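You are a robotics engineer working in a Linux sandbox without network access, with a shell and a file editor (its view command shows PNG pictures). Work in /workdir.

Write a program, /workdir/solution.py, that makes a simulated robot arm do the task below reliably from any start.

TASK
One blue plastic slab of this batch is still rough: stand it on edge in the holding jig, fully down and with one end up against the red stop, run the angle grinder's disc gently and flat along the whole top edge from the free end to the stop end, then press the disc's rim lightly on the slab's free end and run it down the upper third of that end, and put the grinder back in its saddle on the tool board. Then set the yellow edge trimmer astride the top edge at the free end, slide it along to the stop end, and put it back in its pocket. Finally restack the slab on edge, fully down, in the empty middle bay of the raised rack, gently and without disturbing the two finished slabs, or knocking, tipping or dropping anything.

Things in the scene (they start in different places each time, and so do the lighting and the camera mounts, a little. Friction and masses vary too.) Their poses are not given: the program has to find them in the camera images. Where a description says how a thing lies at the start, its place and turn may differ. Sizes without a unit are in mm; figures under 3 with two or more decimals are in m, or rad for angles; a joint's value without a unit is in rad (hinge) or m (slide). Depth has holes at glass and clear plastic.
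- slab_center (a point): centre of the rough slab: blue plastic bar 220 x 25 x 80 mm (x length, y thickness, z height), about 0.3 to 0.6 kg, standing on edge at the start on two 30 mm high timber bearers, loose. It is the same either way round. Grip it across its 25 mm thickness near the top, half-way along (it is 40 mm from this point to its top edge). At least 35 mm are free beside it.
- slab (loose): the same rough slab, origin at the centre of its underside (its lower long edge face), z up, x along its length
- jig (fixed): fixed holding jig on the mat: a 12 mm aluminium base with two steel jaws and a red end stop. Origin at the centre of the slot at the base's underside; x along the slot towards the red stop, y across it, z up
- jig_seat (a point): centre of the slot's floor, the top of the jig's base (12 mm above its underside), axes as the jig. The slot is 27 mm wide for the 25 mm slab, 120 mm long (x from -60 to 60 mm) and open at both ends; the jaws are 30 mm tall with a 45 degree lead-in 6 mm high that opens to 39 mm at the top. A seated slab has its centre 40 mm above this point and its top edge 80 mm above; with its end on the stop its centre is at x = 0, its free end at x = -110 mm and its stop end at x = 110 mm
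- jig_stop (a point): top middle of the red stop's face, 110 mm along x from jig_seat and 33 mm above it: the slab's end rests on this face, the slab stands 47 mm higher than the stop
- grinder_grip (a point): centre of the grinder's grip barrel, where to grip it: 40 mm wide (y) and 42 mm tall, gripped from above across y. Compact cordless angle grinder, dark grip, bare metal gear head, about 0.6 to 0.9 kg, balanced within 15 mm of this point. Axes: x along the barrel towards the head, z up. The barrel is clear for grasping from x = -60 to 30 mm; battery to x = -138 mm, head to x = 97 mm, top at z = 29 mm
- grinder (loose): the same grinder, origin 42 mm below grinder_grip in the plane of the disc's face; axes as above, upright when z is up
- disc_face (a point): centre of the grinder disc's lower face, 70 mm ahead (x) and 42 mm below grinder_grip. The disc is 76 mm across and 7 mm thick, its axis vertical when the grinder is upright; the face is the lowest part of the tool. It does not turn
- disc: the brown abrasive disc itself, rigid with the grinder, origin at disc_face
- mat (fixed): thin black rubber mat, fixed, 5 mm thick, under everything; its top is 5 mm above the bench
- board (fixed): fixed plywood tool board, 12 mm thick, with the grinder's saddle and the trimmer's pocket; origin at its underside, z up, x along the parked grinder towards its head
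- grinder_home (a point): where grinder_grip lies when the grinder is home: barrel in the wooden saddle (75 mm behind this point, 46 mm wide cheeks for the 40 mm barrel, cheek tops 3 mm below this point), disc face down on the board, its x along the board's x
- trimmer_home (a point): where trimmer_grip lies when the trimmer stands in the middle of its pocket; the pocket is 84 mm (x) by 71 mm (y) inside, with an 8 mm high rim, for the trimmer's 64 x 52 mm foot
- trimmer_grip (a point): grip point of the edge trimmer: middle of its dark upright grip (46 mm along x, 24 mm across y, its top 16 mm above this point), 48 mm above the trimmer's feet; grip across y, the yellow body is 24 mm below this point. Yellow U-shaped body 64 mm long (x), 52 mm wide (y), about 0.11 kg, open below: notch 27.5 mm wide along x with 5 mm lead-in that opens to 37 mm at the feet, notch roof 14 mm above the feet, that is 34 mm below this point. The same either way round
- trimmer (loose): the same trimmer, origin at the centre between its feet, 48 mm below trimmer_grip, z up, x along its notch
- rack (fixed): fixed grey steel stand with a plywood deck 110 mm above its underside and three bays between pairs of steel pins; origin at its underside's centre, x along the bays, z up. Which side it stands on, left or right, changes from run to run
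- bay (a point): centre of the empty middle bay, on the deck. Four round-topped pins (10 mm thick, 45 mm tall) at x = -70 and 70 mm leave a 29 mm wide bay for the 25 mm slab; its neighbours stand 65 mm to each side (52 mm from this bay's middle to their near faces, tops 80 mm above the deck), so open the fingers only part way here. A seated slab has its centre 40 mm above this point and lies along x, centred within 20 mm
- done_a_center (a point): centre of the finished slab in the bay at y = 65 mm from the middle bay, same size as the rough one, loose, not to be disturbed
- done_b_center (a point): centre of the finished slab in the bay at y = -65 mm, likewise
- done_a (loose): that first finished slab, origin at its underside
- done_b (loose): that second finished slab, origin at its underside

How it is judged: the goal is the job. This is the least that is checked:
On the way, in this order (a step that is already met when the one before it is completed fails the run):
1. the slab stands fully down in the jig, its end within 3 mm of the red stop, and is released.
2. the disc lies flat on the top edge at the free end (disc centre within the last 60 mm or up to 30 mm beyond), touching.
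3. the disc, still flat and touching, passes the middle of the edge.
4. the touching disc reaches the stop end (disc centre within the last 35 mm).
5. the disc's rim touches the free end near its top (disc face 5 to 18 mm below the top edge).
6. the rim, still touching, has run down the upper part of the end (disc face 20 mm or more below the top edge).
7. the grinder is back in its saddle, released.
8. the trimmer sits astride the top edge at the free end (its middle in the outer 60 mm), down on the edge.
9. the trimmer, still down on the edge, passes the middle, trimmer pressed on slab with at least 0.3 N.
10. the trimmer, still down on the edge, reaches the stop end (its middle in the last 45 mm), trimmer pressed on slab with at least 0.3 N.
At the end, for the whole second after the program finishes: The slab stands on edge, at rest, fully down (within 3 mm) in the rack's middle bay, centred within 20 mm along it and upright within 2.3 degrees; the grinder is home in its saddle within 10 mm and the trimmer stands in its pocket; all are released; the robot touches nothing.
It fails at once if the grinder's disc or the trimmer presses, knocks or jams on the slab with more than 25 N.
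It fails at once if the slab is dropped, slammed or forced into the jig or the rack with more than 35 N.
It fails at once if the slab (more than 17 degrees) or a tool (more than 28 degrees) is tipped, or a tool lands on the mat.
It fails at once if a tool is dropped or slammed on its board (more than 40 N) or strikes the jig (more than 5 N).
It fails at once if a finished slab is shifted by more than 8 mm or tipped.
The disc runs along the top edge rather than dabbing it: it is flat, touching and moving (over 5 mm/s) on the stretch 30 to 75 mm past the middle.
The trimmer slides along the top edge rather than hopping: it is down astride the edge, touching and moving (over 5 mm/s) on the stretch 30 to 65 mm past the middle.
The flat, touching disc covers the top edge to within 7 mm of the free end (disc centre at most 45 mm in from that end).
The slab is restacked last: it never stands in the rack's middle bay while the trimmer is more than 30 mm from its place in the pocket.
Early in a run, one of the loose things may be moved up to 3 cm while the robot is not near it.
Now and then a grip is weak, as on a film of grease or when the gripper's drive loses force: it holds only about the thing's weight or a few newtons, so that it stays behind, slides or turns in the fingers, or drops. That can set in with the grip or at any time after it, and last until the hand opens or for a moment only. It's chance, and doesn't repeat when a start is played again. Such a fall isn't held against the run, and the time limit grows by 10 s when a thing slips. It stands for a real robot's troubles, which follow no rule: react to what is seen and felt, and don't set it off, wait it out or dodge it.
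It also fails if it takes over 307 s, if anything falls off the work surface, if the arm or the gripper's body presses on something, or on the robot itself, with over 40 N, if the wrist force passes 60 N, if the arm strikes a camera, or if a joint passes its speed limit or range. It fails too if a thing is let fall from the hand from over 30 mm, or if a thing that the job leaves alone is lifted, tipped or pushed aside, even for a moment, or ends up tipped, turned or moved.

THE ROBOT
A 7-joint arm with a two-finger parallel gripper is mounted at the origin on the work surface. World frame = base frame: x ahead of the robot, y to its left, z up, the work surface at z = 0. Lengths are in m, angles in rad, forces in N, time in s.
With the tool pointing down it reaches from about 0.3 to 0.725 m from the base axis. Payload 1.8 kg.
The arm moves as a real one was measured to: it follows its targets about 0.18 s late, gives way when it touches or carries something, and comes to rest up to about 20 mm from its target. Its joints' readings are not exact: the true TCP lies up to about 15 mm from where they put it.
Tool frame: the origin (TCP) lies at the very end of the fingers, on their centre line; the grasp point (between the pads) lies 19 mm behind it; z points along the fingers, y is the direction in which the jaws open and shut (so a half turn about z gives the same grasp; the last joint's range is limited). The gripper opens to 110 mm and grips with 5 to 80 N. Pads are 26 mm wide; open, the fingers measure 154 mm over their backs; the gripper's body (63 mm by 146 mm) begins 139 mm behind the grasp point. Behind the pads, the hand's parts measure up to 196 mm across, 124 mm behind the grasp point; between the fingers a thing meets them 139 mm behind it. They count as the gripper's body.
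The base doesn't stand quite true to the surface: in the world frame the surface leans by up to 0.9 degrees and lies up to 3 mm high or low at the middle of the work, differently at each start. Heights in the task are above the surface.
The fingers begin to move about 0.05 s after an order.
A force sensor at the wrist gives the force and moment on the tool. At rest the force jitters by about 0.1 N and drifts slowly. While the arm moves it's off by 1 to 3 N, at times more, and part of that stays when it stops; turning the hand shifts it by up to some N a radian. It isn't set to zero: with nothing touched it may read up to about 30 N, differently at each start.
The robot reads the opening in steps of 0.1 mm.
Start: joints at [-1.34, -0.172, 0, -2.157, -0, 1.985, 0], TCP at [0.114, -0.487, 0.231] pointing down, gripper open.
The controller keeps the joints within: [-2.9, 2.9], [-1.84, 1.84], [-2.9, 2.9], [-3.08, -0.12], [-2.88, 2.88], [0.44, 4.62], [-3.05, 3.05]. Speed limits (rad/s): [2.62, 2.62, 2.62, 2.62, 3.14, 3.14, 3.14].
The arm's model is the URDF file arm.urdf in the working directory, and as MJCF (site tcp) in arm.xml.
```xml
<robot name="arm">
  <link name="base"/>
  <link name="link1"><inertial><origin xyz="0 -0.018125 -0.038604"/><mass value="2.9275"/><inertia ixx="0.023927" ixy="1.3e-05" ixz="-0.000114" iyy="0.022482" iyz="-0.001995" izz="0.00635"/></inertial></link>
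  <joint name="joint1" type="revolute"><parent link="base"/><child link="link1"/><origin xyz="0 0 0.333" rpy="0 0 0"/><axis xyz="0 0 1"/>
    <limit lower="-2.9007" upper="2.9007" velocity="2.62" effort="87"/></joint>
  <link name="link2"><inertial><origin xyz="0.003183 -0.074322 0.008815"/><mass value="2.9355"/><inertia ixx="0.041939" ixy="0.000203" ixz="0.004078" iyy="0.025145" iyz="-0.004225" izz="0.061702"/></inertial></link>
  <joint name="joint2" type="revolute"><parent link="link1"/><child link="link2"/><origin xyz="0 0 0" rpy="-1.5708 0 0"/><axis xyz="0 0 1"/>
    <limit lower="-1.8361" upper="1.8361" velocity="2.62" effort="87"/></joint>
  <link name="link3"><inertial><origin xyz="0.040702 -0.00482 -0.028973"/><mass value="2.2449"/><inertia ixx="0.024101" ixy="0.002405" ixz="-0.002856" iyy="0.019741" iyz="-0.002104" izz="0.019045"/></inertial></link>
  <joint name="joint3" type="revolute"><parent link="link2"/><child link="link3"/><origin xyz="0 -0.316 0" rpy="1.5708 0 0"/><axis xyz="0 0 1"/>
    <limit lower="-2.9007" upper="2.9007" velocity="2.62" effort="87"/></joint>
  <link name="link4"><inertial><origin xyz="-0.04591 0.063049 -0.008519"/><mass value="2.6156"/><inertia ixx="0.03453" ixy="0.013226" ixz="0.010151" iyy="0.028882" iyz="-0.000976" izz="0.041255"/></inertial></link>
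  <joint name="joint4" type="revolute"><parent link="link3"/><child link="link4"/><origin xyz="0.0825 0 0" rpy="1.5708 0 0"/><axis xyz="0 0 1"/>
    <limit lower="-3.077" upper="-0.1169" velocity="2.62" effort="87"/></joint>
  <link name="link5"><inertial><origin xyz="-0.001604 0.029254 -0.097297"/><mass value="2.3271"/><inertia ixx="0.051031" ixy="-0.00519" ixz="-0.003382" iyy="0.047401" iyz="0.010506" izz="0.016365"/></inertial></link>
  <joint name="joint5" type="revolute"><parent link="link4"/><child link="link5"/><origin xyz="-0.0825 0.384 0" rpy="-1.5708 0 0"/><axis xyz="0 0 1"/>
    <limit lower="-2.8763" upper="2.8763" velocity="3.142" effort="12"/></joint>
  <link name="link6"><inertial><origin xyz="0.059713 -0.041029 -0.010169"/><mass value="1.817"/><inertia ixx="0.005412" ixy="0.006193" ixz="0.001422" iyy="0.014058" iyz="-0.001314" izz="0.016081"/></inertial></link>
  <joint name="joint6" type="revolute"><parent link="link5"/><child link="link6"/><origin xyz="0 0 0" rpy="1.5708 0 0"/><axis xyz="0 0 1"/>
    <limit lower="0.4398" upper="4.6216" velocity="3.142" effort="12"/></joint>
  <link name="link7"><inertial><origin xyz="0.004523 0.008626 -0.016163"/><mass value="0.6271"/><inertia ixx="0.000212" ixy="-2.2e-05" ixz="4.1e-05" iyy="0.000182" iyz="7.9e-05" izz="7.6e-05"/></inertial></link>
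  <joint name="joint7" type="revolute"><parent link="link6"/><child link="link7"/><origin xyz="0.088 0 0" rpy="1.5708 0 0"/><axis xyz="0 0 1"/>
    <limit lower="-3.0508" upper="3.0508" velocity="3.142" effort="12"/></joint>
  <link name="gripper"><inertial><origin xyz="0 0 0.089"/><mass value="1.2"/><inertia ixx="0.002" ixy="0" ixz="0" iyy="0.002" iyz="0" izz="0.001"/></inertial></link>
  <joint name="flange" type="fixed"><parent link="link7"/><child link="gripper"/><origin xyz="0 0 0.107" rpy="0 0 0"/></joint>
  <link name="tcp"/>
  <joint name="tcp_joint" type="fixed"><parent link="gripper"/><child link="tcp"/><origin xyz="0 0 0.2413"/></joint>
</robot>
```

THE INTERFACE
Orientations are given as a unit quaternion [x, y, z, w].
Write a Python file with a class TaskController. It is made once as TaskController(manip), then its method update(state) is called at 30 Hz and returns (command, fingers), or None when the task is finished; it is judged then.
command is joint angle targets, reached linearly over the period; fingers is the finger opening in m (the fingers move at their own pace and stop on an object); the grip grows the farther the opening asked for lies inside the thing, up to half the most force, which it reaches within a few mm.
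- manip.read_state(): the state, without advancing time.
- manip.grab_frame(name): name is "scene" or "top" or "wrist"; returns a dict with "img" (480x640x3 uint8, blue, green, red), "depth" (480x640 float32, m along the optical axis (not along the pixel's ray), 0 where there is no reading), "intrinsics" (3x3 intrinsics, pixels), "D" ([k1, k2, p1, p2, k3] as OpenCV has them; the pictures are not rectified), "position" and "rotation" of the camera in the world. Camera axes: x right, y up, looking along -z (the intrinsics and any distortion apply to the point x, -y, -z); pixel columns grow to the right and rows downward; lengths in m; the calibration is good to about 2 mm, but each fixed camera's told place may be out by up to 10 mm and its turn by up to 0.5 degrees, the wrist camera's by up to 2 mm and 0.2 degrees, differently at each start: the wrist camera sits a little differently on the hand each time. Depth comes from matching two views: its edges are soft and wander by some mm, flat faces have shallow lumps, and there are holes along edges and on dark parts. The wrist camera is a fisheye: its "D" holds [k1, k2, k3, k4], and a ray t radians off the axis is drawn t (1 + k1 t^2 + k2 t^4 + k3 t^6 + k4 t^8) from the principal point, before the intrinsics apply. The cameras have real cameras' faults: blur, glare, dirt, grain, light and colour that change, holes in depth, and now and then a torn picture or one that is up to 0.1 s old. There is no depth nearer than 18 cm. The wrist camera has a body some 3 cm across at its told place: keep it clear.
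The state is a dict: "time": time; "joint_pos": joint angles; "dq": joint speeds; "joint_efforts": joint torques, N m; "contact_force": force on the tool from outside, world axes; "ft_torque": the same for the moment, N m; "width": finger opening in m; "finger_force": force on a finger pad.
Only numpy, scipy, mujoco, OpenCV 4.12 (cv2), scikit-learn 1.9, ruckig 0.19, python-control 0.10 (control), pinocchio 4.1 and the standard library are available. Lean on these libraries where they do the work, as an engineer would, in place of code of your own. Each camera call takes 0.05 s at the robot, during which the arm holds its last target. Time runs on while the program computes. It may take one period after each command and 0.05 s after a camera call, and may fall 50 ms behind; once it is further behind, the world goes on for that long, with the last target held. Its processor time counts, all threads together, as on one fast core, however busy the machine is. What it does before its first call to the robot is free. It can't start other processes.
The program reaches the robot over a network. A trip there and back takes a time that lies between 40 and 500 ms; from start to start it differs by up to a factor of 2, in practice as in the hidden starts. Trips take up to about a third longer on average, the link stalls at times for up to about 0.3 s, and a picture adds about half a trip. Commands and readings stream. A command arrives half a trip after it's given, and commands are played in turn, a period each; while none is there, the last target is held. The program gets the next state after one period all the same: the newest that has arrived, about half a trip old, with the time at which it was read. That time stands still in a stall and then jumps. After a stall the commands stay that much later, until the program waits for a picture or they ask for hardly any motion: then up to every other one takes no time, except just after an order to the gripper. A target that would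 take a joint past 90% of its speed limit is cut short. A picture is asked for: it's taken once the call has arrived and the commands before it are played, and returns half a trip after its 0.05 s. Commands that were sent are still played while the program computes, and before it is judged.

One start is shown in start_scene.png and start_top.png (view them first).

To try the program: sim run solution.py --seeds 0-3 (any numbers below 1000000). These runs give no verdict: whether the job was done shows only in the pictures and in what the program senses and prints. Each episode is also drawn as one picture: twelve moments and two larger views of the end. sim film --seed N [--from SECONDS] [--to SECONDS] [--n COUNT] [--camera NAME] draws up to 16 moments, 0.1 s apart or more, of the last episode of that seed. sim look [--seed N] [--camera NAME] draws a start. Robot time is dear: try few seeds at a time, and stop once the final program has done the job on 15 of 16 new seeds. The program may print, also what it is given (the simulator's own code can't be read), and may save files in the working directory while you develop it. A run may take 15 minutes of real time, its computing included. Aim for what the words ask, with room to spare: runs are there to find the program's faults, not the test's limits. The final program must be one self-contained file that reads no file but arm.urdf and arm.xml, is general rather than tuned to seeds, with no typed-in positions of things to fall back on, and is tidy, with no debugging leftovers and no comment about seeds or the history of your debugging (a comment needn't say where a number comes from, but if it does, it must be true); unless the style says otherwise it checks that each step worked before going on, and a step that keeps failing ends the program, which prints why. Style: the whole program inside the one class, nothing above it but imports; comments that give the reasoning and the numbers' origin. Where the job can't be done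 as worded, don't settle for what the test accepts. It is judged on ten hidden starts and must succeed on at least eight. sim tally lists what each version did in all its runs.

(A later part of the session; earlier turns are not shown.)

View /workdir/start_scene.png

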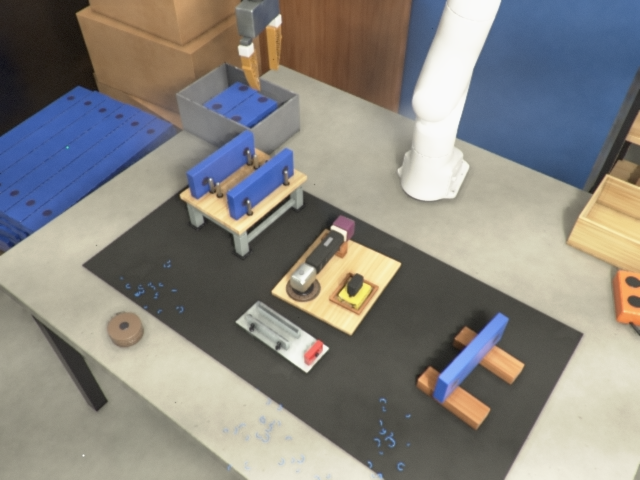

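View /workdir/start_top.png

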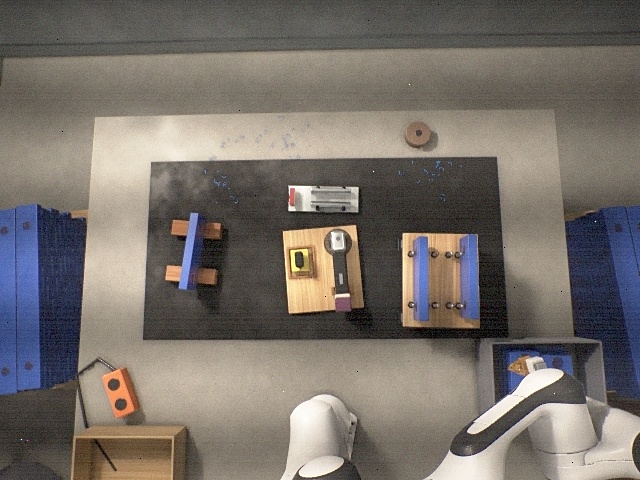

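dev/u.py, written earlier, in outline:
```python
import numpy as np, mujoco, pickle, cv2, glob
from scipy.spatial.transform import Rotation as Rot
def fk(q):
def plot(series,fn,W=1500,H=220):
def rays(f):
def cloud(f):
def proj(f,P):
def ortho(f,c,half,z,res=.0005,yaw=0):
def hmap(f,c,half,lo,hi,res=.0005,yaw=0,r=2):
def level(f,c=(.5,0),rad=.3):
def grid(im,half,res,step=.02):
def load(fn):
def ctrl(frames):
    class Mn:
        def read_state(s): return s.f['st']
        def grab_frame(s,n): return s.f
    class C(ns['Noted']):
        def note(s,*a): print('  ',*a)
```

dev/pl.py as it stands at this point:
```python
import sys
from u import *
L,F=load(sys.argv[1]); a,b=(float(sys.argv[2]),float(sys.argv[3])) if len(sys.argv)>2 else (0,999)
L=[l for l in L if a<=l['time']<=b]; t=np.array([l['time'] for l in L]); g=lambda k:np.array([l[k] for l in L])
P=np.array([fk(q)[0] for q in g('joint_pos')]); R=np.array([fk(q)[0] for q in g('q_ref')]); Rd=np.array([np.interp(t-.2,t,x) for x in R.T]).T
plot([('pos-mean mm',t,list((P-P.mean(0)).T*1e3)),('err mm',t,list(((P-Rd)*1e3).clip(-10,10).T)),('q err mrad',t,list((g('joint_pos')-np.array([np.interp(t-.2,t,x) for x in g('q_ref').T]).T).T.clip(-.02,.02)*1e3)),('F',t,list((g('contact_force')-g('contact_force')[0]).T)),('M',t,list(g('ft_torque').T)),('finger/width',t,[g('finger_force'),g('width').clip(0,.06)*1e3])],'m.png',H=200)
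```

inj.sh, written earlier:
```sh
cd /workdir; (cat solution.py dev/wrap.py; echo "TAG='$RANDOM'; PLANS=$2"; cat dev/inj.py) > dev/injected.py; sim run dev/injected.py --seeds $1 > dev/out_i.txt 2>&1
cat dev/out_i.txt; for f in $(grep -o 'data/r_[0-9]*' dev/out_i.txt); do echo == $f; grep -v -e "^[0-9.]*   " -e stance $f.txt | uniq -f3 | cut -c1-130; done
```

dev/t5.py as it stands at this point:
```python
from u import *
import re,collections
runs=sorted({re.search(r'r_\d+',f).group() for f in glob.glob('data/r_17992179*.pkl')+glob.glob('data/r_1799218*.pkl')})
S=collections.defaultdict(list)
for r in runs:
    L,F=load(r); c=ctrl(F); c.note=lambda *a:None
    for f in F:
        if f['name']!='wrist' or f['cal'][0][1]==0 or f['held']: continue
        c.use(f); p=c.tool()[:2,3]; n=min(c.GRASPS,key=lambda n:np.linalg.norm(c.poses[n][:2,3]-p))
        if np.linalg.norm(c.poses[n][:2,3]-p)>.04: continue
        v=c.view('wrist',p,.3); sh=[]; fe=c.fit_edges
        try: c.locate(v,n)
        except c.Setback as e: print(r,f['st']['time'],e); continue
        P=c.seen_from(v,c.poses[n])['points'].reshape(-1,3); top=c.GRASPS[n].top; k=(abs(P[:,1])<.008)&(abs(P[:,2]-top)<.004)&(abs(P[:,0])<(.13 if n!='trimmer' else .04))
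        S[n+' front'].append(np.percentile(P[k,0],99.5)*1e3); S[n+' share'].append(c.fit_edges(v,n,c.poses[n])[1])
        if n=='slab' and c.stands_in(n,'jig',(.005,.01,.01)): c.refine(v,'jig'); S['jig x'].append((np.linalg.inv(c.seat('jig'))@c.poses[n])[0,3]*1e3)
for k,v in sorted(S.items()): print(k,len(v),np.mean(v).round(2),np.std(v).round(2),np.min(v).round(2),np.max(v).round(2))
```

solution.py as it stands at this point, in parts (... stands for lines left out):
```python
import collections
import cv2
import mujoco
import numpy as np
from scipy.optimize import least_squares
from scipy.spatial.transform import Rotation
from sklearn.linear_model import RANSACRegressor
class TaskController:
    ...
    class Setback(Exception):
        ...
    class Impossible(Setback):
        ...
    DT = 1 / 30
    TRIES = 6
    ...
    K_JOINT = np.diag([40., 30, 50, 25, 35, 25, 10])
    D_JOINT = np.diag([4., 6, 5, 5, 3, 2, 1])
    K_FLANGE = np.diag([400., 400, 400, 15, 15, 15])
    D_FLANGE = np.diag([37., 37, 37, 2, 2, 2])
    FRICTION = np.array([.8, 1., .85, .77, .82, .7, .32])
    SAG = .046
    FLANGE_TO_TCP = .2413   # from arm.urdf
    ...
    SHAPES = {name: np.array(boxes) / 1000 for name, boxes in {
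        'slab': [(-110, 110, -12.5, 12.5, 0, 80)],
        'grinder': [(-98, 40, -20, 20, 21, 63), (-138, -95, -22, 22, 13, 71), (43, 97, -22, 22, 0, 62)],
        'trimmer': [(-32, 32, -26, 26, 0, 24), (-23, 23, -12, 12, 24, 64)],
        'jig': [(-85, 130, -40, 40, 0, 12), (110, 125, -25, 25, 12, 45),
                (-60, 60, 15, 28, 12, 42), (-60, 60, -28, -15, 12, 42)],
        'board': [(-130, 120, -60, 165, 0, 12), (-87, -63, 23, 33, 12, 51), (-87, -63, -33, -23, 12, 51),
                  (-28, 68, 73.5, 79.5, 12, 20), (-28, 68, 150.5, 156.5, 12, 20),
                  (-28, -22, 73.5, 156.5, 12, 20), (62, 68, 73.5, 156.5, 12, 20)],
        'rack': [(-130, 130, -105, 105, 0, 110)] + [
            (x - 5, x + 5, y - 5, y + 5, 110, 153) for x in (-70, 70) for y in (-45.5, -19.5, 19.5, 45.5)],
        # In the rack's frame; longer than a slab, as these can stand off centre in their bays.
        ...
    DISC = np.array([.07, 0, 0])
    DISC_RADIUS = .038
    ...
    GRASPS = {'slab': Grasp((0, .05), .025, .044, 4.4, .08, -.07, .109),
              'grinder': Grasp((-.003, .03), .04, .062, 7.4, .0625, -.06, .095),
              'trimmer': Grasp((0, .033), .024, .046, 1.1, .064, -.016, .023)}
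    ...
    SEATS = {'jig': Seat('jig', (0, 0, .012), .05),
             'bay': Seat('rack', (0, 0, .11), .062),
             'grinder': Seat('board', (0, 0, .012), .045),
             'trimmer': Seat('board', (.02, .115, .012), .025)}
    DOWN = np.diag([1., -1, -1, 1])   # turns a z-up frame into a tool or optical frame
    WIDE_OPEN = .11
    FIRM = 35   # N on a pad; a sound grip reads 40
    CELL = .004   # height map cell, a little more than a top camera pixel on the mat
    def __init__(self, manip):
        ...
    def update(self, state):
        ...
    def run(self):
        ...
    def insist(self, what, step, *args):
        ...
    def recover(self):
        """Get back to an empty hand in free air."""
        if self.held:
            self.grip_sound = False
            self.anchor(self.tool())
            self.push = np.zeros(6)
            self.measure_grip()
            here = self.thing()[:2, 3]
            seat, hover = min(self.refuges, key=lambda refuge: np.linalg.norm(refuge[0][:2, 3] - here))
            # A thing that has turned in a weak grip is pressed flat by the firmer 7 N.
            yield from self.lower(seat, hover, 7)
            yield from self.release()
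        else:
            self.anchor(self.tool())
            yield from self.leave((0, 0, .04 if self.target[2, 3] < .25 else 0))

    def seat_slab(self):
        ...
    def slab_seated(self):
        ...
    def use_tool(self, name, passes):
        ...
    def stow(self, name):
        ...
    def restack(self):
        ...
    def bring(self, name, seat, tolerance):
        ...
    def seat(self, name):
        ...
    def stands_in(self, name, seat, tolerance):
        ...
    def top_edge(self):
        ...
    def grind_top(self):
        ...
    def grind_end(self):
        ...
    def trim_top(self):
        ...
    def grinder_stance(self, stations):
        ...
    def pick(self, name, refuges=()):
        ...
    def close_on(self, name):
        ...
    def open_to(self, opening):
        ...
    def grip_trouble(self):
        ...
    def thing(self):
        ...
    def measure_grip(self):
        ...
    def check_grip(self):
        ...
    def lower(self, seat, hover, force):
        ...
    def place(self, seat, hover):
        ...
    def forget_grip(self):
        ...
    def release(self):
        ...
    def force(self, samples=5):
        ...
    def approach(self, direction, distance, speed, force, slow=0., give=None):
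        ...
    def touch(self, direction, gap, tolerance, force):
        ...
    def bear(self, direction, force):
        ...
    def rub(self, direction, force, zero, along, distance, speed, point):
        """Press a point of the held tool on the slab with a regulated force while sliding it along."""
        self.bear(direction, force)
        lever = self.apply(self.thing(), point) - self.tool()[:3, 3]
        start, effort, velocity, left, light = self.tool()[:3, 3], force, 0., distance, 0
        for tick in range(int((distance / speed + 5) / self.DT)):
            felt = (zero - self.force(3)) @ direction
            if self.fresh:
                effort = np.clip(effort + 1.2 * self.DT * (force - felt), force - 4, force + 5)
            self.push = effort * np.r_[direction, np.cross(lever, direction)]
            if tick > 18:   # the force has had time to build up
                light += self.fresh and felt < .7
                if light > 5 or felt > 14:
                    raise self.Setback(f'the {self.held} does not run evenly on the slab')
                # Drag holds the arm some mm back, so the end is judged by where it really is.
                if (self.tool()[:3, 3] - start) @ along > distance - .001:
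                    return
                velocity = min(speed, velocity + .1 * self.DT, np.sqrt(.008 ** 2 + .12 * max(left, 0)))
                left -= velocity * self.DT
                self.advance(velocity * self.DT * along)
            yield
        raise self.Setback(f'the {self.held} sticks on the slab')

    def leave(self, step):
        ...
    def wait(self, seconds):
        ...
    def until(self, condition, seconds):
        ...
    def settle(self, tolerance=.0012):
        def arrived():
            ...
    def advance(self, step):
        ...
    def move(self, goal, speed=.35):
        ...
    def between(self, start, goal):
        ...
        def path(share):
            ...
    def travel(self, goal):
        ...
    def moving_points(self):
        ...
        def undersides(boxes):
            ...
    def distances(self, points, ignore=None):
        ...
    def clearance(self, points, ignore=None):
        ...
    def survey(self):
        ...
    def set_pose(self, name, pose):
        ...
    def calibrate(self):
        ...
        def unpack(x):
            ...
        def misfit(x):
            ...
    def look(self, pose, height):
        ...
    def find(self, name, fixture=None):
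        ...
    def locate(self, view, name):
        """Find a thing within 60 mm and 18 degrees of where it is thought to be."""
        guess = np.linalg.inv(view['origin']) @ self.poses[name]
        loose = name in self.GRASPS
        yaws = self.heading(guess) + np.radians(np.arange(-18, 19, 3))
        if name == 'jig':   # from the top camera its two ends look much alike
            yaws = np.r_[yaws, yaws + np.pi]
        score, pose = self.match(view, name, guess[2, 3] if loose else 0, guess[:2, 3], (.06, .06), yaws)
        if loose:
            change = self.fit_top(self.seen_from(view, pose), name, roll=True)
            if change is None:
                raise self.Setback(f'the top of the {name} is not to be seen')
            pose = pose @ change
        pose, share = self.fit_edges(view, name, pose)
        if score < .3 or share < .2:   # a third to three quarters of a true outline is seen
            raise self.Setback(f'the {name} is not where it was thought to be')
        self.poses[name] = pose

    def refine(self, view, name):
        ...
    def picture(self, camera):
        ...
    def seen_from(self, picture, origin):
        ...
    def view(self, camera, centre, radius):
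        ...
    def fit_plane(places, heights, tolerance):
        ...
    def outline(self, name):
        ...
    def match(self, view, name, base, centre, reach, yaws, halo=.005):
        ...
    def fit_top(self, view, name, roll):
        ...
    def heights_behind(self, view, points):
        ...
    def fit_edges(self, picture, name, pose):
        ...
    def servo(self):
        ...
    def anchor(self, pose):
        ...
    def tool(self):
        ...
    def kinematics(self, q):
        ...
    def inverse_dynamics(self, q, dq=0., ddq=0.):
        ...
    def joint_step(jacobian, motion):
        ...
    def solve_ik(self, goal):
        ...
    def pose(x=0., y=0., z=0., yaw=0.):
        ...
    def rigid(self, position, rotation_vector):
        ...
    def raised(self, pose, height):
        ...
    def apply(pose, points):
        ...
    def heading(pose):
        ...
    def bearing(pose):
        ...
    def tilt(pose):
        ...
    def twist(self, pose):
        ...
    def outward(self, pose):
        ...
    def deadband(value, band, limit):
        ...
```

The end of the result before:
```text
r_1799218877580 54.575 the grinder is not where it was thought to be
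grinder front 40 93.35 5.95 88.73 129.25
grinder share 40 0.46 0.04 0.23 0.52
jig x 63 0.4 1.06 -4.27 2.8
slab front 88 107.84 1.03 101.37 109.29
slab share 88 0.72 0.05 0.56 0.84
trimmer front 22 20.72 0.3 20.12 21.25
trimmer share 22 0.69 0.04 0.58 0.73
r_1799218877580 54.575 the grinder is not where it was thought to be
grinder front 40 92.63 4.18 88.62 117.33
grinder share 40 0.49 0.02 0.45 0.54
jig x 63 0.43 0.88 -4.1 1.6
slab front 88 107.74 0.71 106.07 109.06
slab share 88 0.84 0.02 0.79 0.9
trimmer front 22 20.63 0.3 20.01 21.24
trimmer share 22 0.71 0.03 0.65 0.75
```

```bash
cd /workdir; awk '$1>52 && $1<63' data/r_1799218877580.txt | cut -c1-150; cat > dev/a16.py <<'E'
from u import *
L,F=load('r_1799218877580'); c=ctrl(F); H=[f for f in F if 52<f['st']['time']<59]; o=[]
for f in H:
    c.use(f); P=c.seen_from(c.picture('wrist'),c.seat('grinder'))['points'][...,2]; a=cv2.applyColorMap(np.clip(np.nan_to_num(P)/.1*255,0,255).astype(np.uint8),cv2.COLORMAP_TURBO); a[np.isnan(P)]=0
    o.append(cv2.resize(np.vstack([f['img'][130:350,200:400],a[130:350,200:400]]),None,fx=2,fy=2))
cv2.imwrite('m.png',np.hstack(o))
E
python dev/a16.py
```

View /workdir/m.png

```text
52.1   top grinder hand (array([0. , 0. , 0.1]), np.float64(0.0), 'raw', array([-0.9], dtype=float32))
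52.1 picked grinder 8.2
52.1 stance -90 r 0.655 gap 50.2
52.4 INJECT ('grinder', 0.3, 'drop', 0, 'grinder', 52.4)
52.5 RECOVER grinder
52.7   top grinder hand (array([  0. ,   0. , -23.2]), np.float64(0.0), 'raw', array([-1.5], dtype=float32))
52.7 MOVED [ 1.5  0.  23.2] 0.0
52.7 ** finger 20.5 38.6
52.7 ** finger 0.0 43.9
53.0 ** finger 0.0 43.4
53.0 ** finger 0.0 37.4
53.1 ** finger 0.0 32.6
53.1 RECOVER None
54.6   match grinder 0.45 [ 445.5 -140.3   58.2] 0.055
54.6   top grinder look (array([  0. ,   0. , -40.5]), np.float64(0.0), 'raw', array([-1.9,  0.7], dtype=float32))
54.6   edges grinder 0.18 [ 454.6 -147.9   17.8] -6.5
56.1   match grinder 0.83 [ 497.5 -148.3    9.6] 0.006
56.1   match grinder 0.69 [ 497.2 -148.1   43.6] 0.04
56.1   match grinder 0.18 [ 336.9 -319.9   83.1] 0.08
56.1   match grinder 0.18 [ 336.7 -319.8  113.1] 0.11
58.5   match grinder 0.8 [ 493.5 -144.3    9.6] 0.006
58.5   top grinder look (array([0. , 0. , 7.1]), np.float64(0.0), 'raw', array([-1.2, -3. ], dtype=float32))
58.5   edges grinder 0.43 [ 489.8 -147.2   16.7] -3.5
58.5 stands grinder grinder False [-7.8  1.   0.6] 0.0
62.2 RECOVER grinder
62.4   top grinder hand (array([  0. ,   0. , -12.1]), np.float64(0.0), 'raw', array([-1.1], dtype=float32))
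62.4 MOVED [-1.   0.  12.1] 0.0
62.4 ** finger 40.0 36.6
62.8 ** finger 40.0 36.0
62.8 ** finger 40.0 35.7
62.8 ** finger 40.0 35.5
```

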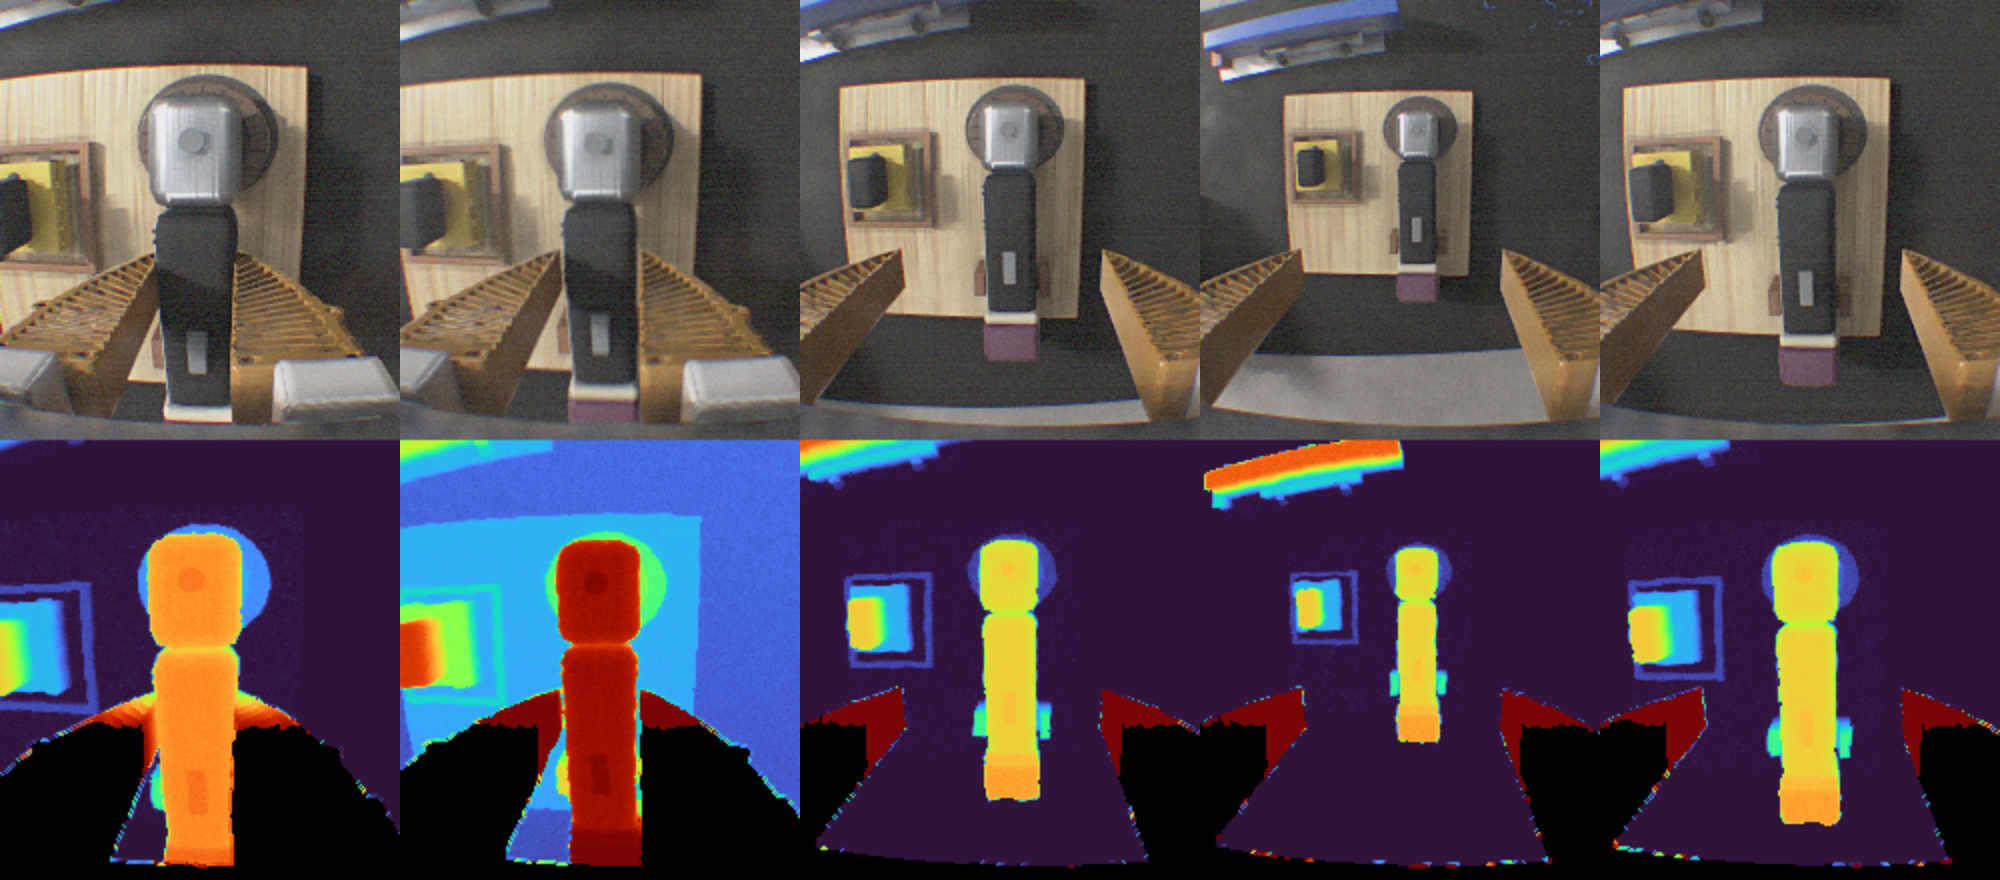

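```bash
cd /workdir; python - <<'E'
exec(open('dev/ed.py').read())
between("        score, pose = self.match(view, name, guess[2, 3] if loose","        pose, share = self.fit_edges(view, name, pose)","""        base = guess[2, 3] if loose else 0
        for _ in range(2):
            score, pose = self.match(view, name, base, guess[:2, 3], (.06, .06), yaws)
            change = self.fit_top(self.seen_from(view, pose), name, roll=True) if loose else np.eye(4)
            if change is None:
                raise self.Setback(f'the top of the {name} is not to be seen')
            pose, base = pose @ change, base + change[2, 3]
            if abs(change[2, 3]) < .008:   # else it has fallen, and the match is made again at its true height
                break
""")
rep("if score < .3 or share < .2:   # a third to three quarters of a true outline is seen","if score < .4 or share < (.3 if loose else .2):   # true fits have a share of 0.35 (rack) to 0.9 (slab)")
rep("""                if light > 5 or felt > 14:
""","""                sunk = abs((self.tool()[:3, 3] - start) @ direction)   # the tool gives way in the fingers
                if light > 5 or felt > 14 or sunk > .006:
""")
rep("""            # A thing that has turned in a weak grip is pressed flat by the firmer 7 N.
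            yield from self.lower(seat, hover, 7)
""","""            offset = np.linalg.inv(seat) @ self.thing()
            stayed_behind = (np.abs(offset[:3, 3]) < (.008, .008, .003)).all() and self.tilt(offset) < .05
            if not stayed_behind:
                yield from self.lower(seat, hover, 7)   # firmly, to press flat what has turned in a weak grip
""")
save()
E
sed -i "s/        if n=='slab' and c.stands_in/        if n=='grinder' and S[n+' front'][-1]>98: print(r,f['st']['time'],S[n+' front'][-1],np.percentile(P[k,0],[50,90,95,99]))\n&/" dev/t5.py; python dev/t5.py
```

```text
grinder front 41 92.01 1.37 88.62 94.84
grinder share 41 0.49 0.03 0.45 0.54
jig x 63 0.43 0.88 -4.1 1.6
slab front 88 107.74 0.71 106.07 109.06
slab share 88 0.84 0.02 0.79 0.9
trimmer front 22 20.63 0.3 20.01 21.24
trimmer share 22 0.71 0.03 0.65 0.75
```

```bash
cd /workdir; rm data/r_17992179* data/r_17992172*; bash dev/inj.sh 16,17,18,19 "[[('slab',1.7,'drop',0)],[('grinder',1.0,'drop',0)],[('rub4',2.5,'drop',0)],[('trimmer',1.4,'drop',0)]]" | grep -v -e 'stands slab jig True' -e finger
```

```text
seed 16: ran (133.83 s, 7.52 s of it while the program computed)
  peaks (forces smoothed over 0.04 s; joint_speed as a share of its limit): {'wrist_N': 10.76, 'joint_speed': 0.69}
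  printed:
    plan [('trimmer', 1.4, 'drop', 0)]
    data/r_1799219544773
    53 s, grinding: the grinder does not run evenly on the slab
    106 s: weak grip on the trimmer, taking it afresh
    109 s, trimming: the grip on the trimmer is giving way
    115 s, trimming: the top of the trimmer is not to be seen
    120 s, trimming: the top of the trimmer is not to be seen
    126 s, trimming: the top of the trimmer is not to be seen
    132 s, trimming: the top of the trimmer is not to be seen
    Stopped: trimming has failed: the top of the trimmer is not to be seen.
seed 17: ran (51.32 s, 6.33 s of it while the program computed)
  peaks (forces smoothed over 0.04 s; joint_speed as a share of its limit): {'wrist_N': 57.91, 'joint_speed': 0.81}
  printed:
    plan [('slab', 1.7, 'drop', 0)]
    data/r_1799219544682
    26 s, seating the slab: the grip on the slab is giving way
    30 s, seating the slab: the hand has run into something
    36 s, seating the slab: the slab is not where it was thought to be
    43 s, seating the slab: the slab is not where it was thought to be
    49 s, seating the slab: the slab is not where it was thought to be
    Stopped: seating the slab has failed: the slab is not where it was thought to be.
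seed 18: ran (173.38 s, 5.38 s of it while the program computed)
  peaks (forces smoothed over 0.04 s; joint_speed as a share of its limit): {'wrist_N': 8.67, 'joint_speed': 0.55}
  printed:
    plan [('grinder', 1.0, 'drop', 0)]
    data/r_1799219545097
    46 s, grinding: the grip on the grinder is giving way
    75 s, grinding: the grinder does not run evenly on the slab
    The job is done.
seed 19: ran (157.25 s, 6.12 s of it while the program computed)
  peaks (forces smoothed over 0.04 s; joint_speed as a share of its limit): {'wrist_N': 10.5, 'joint_speed': 0.54}
  printed:
    plan [('rub4', 2.5, 'drop', 0)]
    data/r_1799219545272
    52 s, grinding: the grip on the grinder is giving way
    The job is done.
seed 16 drawn, picture: /workdir/pics/film_39_16.png
seed 17 drawn, picture: /workdir/pics/film_39_17.png
seed 18 drawn, picture: /workdir/pics/film_39_18.png
seed 19 drawn, picture: /workdir/pics/film_39_19.png
4 run
== data/r_1799219544773
28.6 picked slab 5.3
34.3 lower slab [0.3 0.2 0. ] [-1.   0.2  3.9]
47.5 picked grinder 8.0
53.4 RECOVER grinder
53.5 MOVED [-3.   0.   0.9] 7.3
59.7 lower grinder [0.8 0.  0.5] [-0.9 -0.1  7.4]
70.3 picked grinder 8.5
81.5 rub grinder [-94.4  -0.6  -0. ] [94.6  0.1 -1.1] F [2.3 3.  4.  5.1] tilt 0.0
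87.9 rub grinder [-148.3   -1.1  -10.9] [-147.8   -0.7  -28.8] F [2.3 2.8 3.4 4.1] tilt 0.1
94.7 lower grinder [-0.  -0.   0.4] [-1.2 -0.   4.2]
97.2 stands grinder grinder True [ 1.  -0.4  0.1] 0.0
107.5 picked trimmer 1.2
109.0 INJECT ('trimmer', 1.4, 'drop', 0, 'trimmer', 108.9583)
109.2 RECOVER trimmer
109.7 RECOVER None
== data/r_1799219544682
24.1 picked slab 3.9
25.8 INJECT ('slab', 1.7, 'drop', 0, 'slab', 25.8417)
26.0 RECOVER slab
26.3 MOVED [-4.8  0.  54.5] 6.2
26.6 RECOVER None
== data/r_1799219545097
27.2 picked slab 3.7
32.7 lower slab [-0.1  0.   0.5] [-0.8  0.3  3.7]
45.2 picked grinder 6.3
46.2 INJECT ('grinder', 1.0, 'drop', 0, 'grinder', 46.2417)
46.4 RECOVER grinder
46.5 MOVED [ 4.5  0.  20.9] 0.0
46.9 RECOVER None
48.5 stands grinder grinder False [ 8.3 -7.5  0.3] 0.0
53.3 picked grinder 6.6
55.1 lower grinder [0.5 0.1 0.5] [-2.3  0.3  5.4]
57.6 stands grinder grinder True [-2.5 -0.8  0.4] 0.0
67.0 picked grinder 6.8
74.7 RECOVER grinder
74.9 MOVED [-3.5  0.   0.6] 7.2
81.0 lower grinder [0.4 0.  0.5] [-1.7  0.5  7.5]
91.8 picked grinder 6.2
103.6 rub grinder [-94.2  -1.    0.2] [94.7 -0.1 -1. ] F [2.7 3.5 4.1 5.2] tilt 0.1
110.2 rub grinder [-148.6   -0.6  -11.3] [-148.2   -0.3  -29.5] F [1.6 2.5 3.  3.9] tilt 0.1
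117.4 lower grinder [0.2 0.  0.7] [-1.8 -0.6  6. ]
120.0 stands grinder grinder True [-0.7 -0.3  0.4] 0.0
129.2 picked trimmer 1.4
135.1 lower trimmer [0.4 0.2 0.1] [-0.9  0.5  3.7]
140.8 rub trimmer [-84.6   0.2   0.1] [84.5  0.1  0.1] F [3.8 2.6 3.5 5.3] tilt 0.1
146.7 lower trimmer [ 0.3 -0.2 -0. ] [-0.9 -0.   2.9]
149.8 stands trimmer trimmer True [ 0.3 -0.4 -0.2] 0.0
160.8 picked slab 3.8
169.5 lower slab [ 0.6  0.5 -0.1] [-1.  -0.6  3.8]
171.9 stands slab bay True [ 1.4  0.3 -0.2] 0.0
== data/r_1799219545272
27.1 picked slab 5.2
32.4 lower slab [-0.   0.   0.2] [0.1 0.3 1. ]
44.6 picked grinder 7.9
51.4 INJECT ('rub4', 2.5, 'drop', 0, 'grinder', 51.4333)
51.6 RECOVER grinder
51.7 MOVED [3. 0. 8.] 7.0
52.1 RECOVER None
62.9 picked grinder 8.3
68.5 lower grinder [ 0.4 -0.3  0.9] [-0.8  0.6  4.3]
71.0 stands grinder grinder True [-2.7 -1.5  0.5] 0.0
80.5 picked grinder 8.3
91.1 rub grinder [-94.9  -1.1   0.3] [94.2  0.2 -0.7] F [2.9 3.1 4.1 4.9] tilt 0.0
97.3 rub grinder [-148.2   -1.3  -10.8] [-147.9   -0.7  -28.9] F [2.2 2.7 3.2 4.2] tilt 0.1
103.5 lower grinder [ 0.4 -0.4  0.5] [-0.9 -0.1  3.9]
106.0 stands grinder grinder True [ 2.3 -0.8  0.6] 0.0
115.2 picked trimmer 1.0
120.5 lower trimmer [-0.  -0.1 -0.1] [-0.9  0.1  3.7]
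126.0 rub trimmer [-85.   -0.1  -0.1] [84.   0.7 -0.3] F [3.8 1.6 3.3 5.5] tilt 0.0
131.6 lower trimmer [ 0.6 -0.4 -0.2] [-1.4 -0.3  5. ]
134.1 stands trimmer trimmer True [ 0.8 -0.5 -0.2] 0.0
144.8 picked slab 5.3
153.3 lower slab [ 0.8  0.1 -0. ] [-0.8 -0.8  3.9]
155.8 stands slab bay True [ 0.3 -0.3 -0.2] 0.1
```

```bash
cd /workdir; sim film --seed 17 --from 25.5 --to 32 --n 12; sim film --seed 16 --from 108.5 --to 114 --n 8 --camera wrist; sim film --seed 19 --from 51 --to 68 --n 12; awk '$1>25' data/r_1799219544682.txt | cut -c1-140 | head -40; awk '$1>109 && $1<116' data/r_1799219544773.txt | cut -c1-140; python dev/pl.py r_1799219544773 46 55
```

View /workdir/m.png

```text
picture: /workdir/pics/part_1_17.png
picture: /workdir/pics/part_2_16.png
picture: /workdir/pics/part_3_19.png
25.8 INJECT ('slab', 1.7, 'drop', 0, 'slab', 25.8417)
26.0 RECOVER slab
26.3   top slab hand (array([ -8.7,   0. , -54.1]), np.float64(6.2), 'raw', array([-6.2], dtype=float32))
26.3 MOVED [-4.8  0.  54.5] 6.2
26.3 ** finger 0.5 25.2
26.3 ** finger 0.0 29.0
26.5 ** finger 0.0 24.2
26.6 ** finger 0.0 18.6
26.6 RECOVER None
28.3   match slab 0.72 [654.9 121.1  24.4] 0.016
28.3   top slab look (array([ 0. , 43.6, -8.3]), np.float64(31.2), 'raw', array([-0.4, 33. ], dtype=float32))
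28.3   match slab 0.68 [654.9 121.2  16.2] 0.008
28.3   top slab look (array([ 0. , 43.6, -0. ]), np.float64(31.2), 'raw', array([-0.4, 33. ], dtype=float32))
28.3   edges slab 0.82 [619.5 136.8  12.7] 58.3
28.3   edges jig 0.43 [708.1  19.    7.5] 96.4
29.5 RECOVER None
32.2   match slab 0.4 [599.5 140.8  12.7] 0.005
32.2   top slab look (array([  0. ,   0. , -59.3]), np.float64(0.0), 'raw', array([-0.1,  0.5], dtype=float32))
32.2   match slab 0.21 [679.8 197.5 -45.5] -0.055
32.2   top slab look (array([  0. ,   0. , -25.3]), np.float64(0.0), 'raw', array([ 0.1, -0.4], dtype=float32))
32.2   edges slab 0.0 [679.9 197.9 -70.8] 61.3
34.1   match slab 0.4 [619.5 144.7  14. ] 0.006
34.1   match slab 0.25 [419.3 -59.7  44.4] 0.04
34.1   match slab 0.26 [419.1 -60.2  84.4] 0.08
34.1   match slab 0.26 [418.9 -60.5 114.4] 0.11
36.4   match slab 0.4 [619.5 140.7  13.9] 0.006
36.4   top slab look (array([  0. ,   0. , -60.7]), np.float64(0.0), 'raw', array([ 0.1, -0.2], dtype=float32))
36.4   match slab 0.28 [679.7 205.5 -45.7] -0.055
36.4   top slab look (array([  0.,   0., -25.]), np.float64(0.0), 'raw', array([-0.1,  0.3], dtype=float32))
36.4   edges slab 0.0 [679.9 205.8 -70.8] 97.3
36.4 RECOVER None
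38.4   match slab 0.4 [619.5 140.7  13.9] 0.006
38.4   top slab look (array([  0. ,   0. , -60.4]), np.float64(0.0), 'raw', array([-0.2, -0.5], dtype=float32))
38.4   match slab 0.27 [675.7 205.5 -45.4] -0.055
38.4   top slab look (array([  0. ,   0. , -25.3]), np.float64(0.0), 'raw', array([ 0.1, -0.7], dtype=float32))
38.4   edges slab 0.0 [675.8 205.8 -70.7] 97.3
40.6   match slab 0.4 [619.4 144.6  14.6] 0.006
40.6   match slab 0.25 [811.3  -7.8  47.6] 0.04
40.6   match slab 0.25 [811.   -8.3  87.6] 0.08
40.6   match slab 0.25 [810.9  -8.7 117.6] 0.11
109.2 RECOVER trimmer
109.4   top trimmer hand None
109.4 ** finger 1.4 24.1
109.4 ** finger 0.0 28.0
109.6 ** finger 0.0 26.4
109.6 ** finger 0.0 19.8
109.6 ** finger 0.0 15.9
109.7 RECOVER None
111.6   match trimmer 0.13 [563.2  66.2 108.8] 0.103
111.6   top trimmer look None
112.9   match trimmer 0.52 [583.2  66.2  12.3] 0.006
112.9   match trimmer 0.56 [587.3  66.4  46.3] 0.04
112.9   match trimmer 0.39 [ 587.4 -133.3   87.5] 0.08
112.9   match trimmer 0.39 [ 587.5 -133.2  117.5] 0.11
115.0   match trimmer 0.56 [583.3  70.4  46.3] 0.04
115.0   top trimmer look None
115.0 RECOVER None
```

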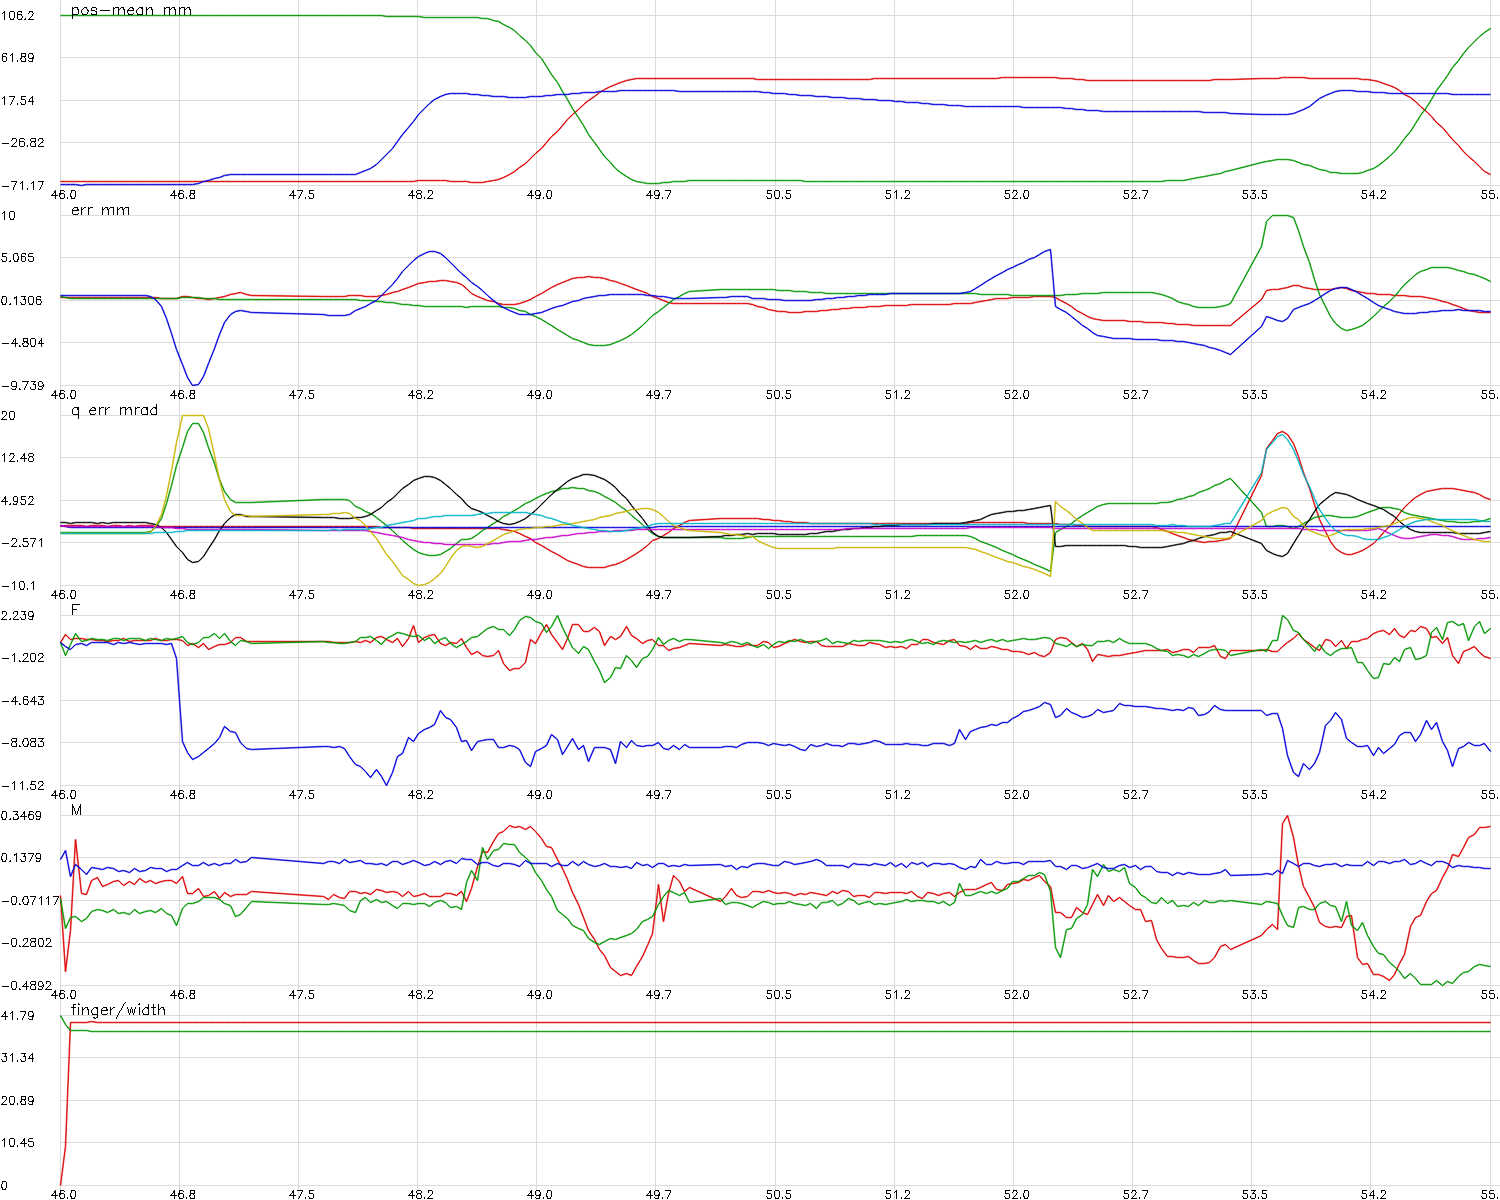

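View /workdir/pics/part_1_17.png

View /workdir/pics/part_2_16.png

View /workdir/pics/part_3_19.png

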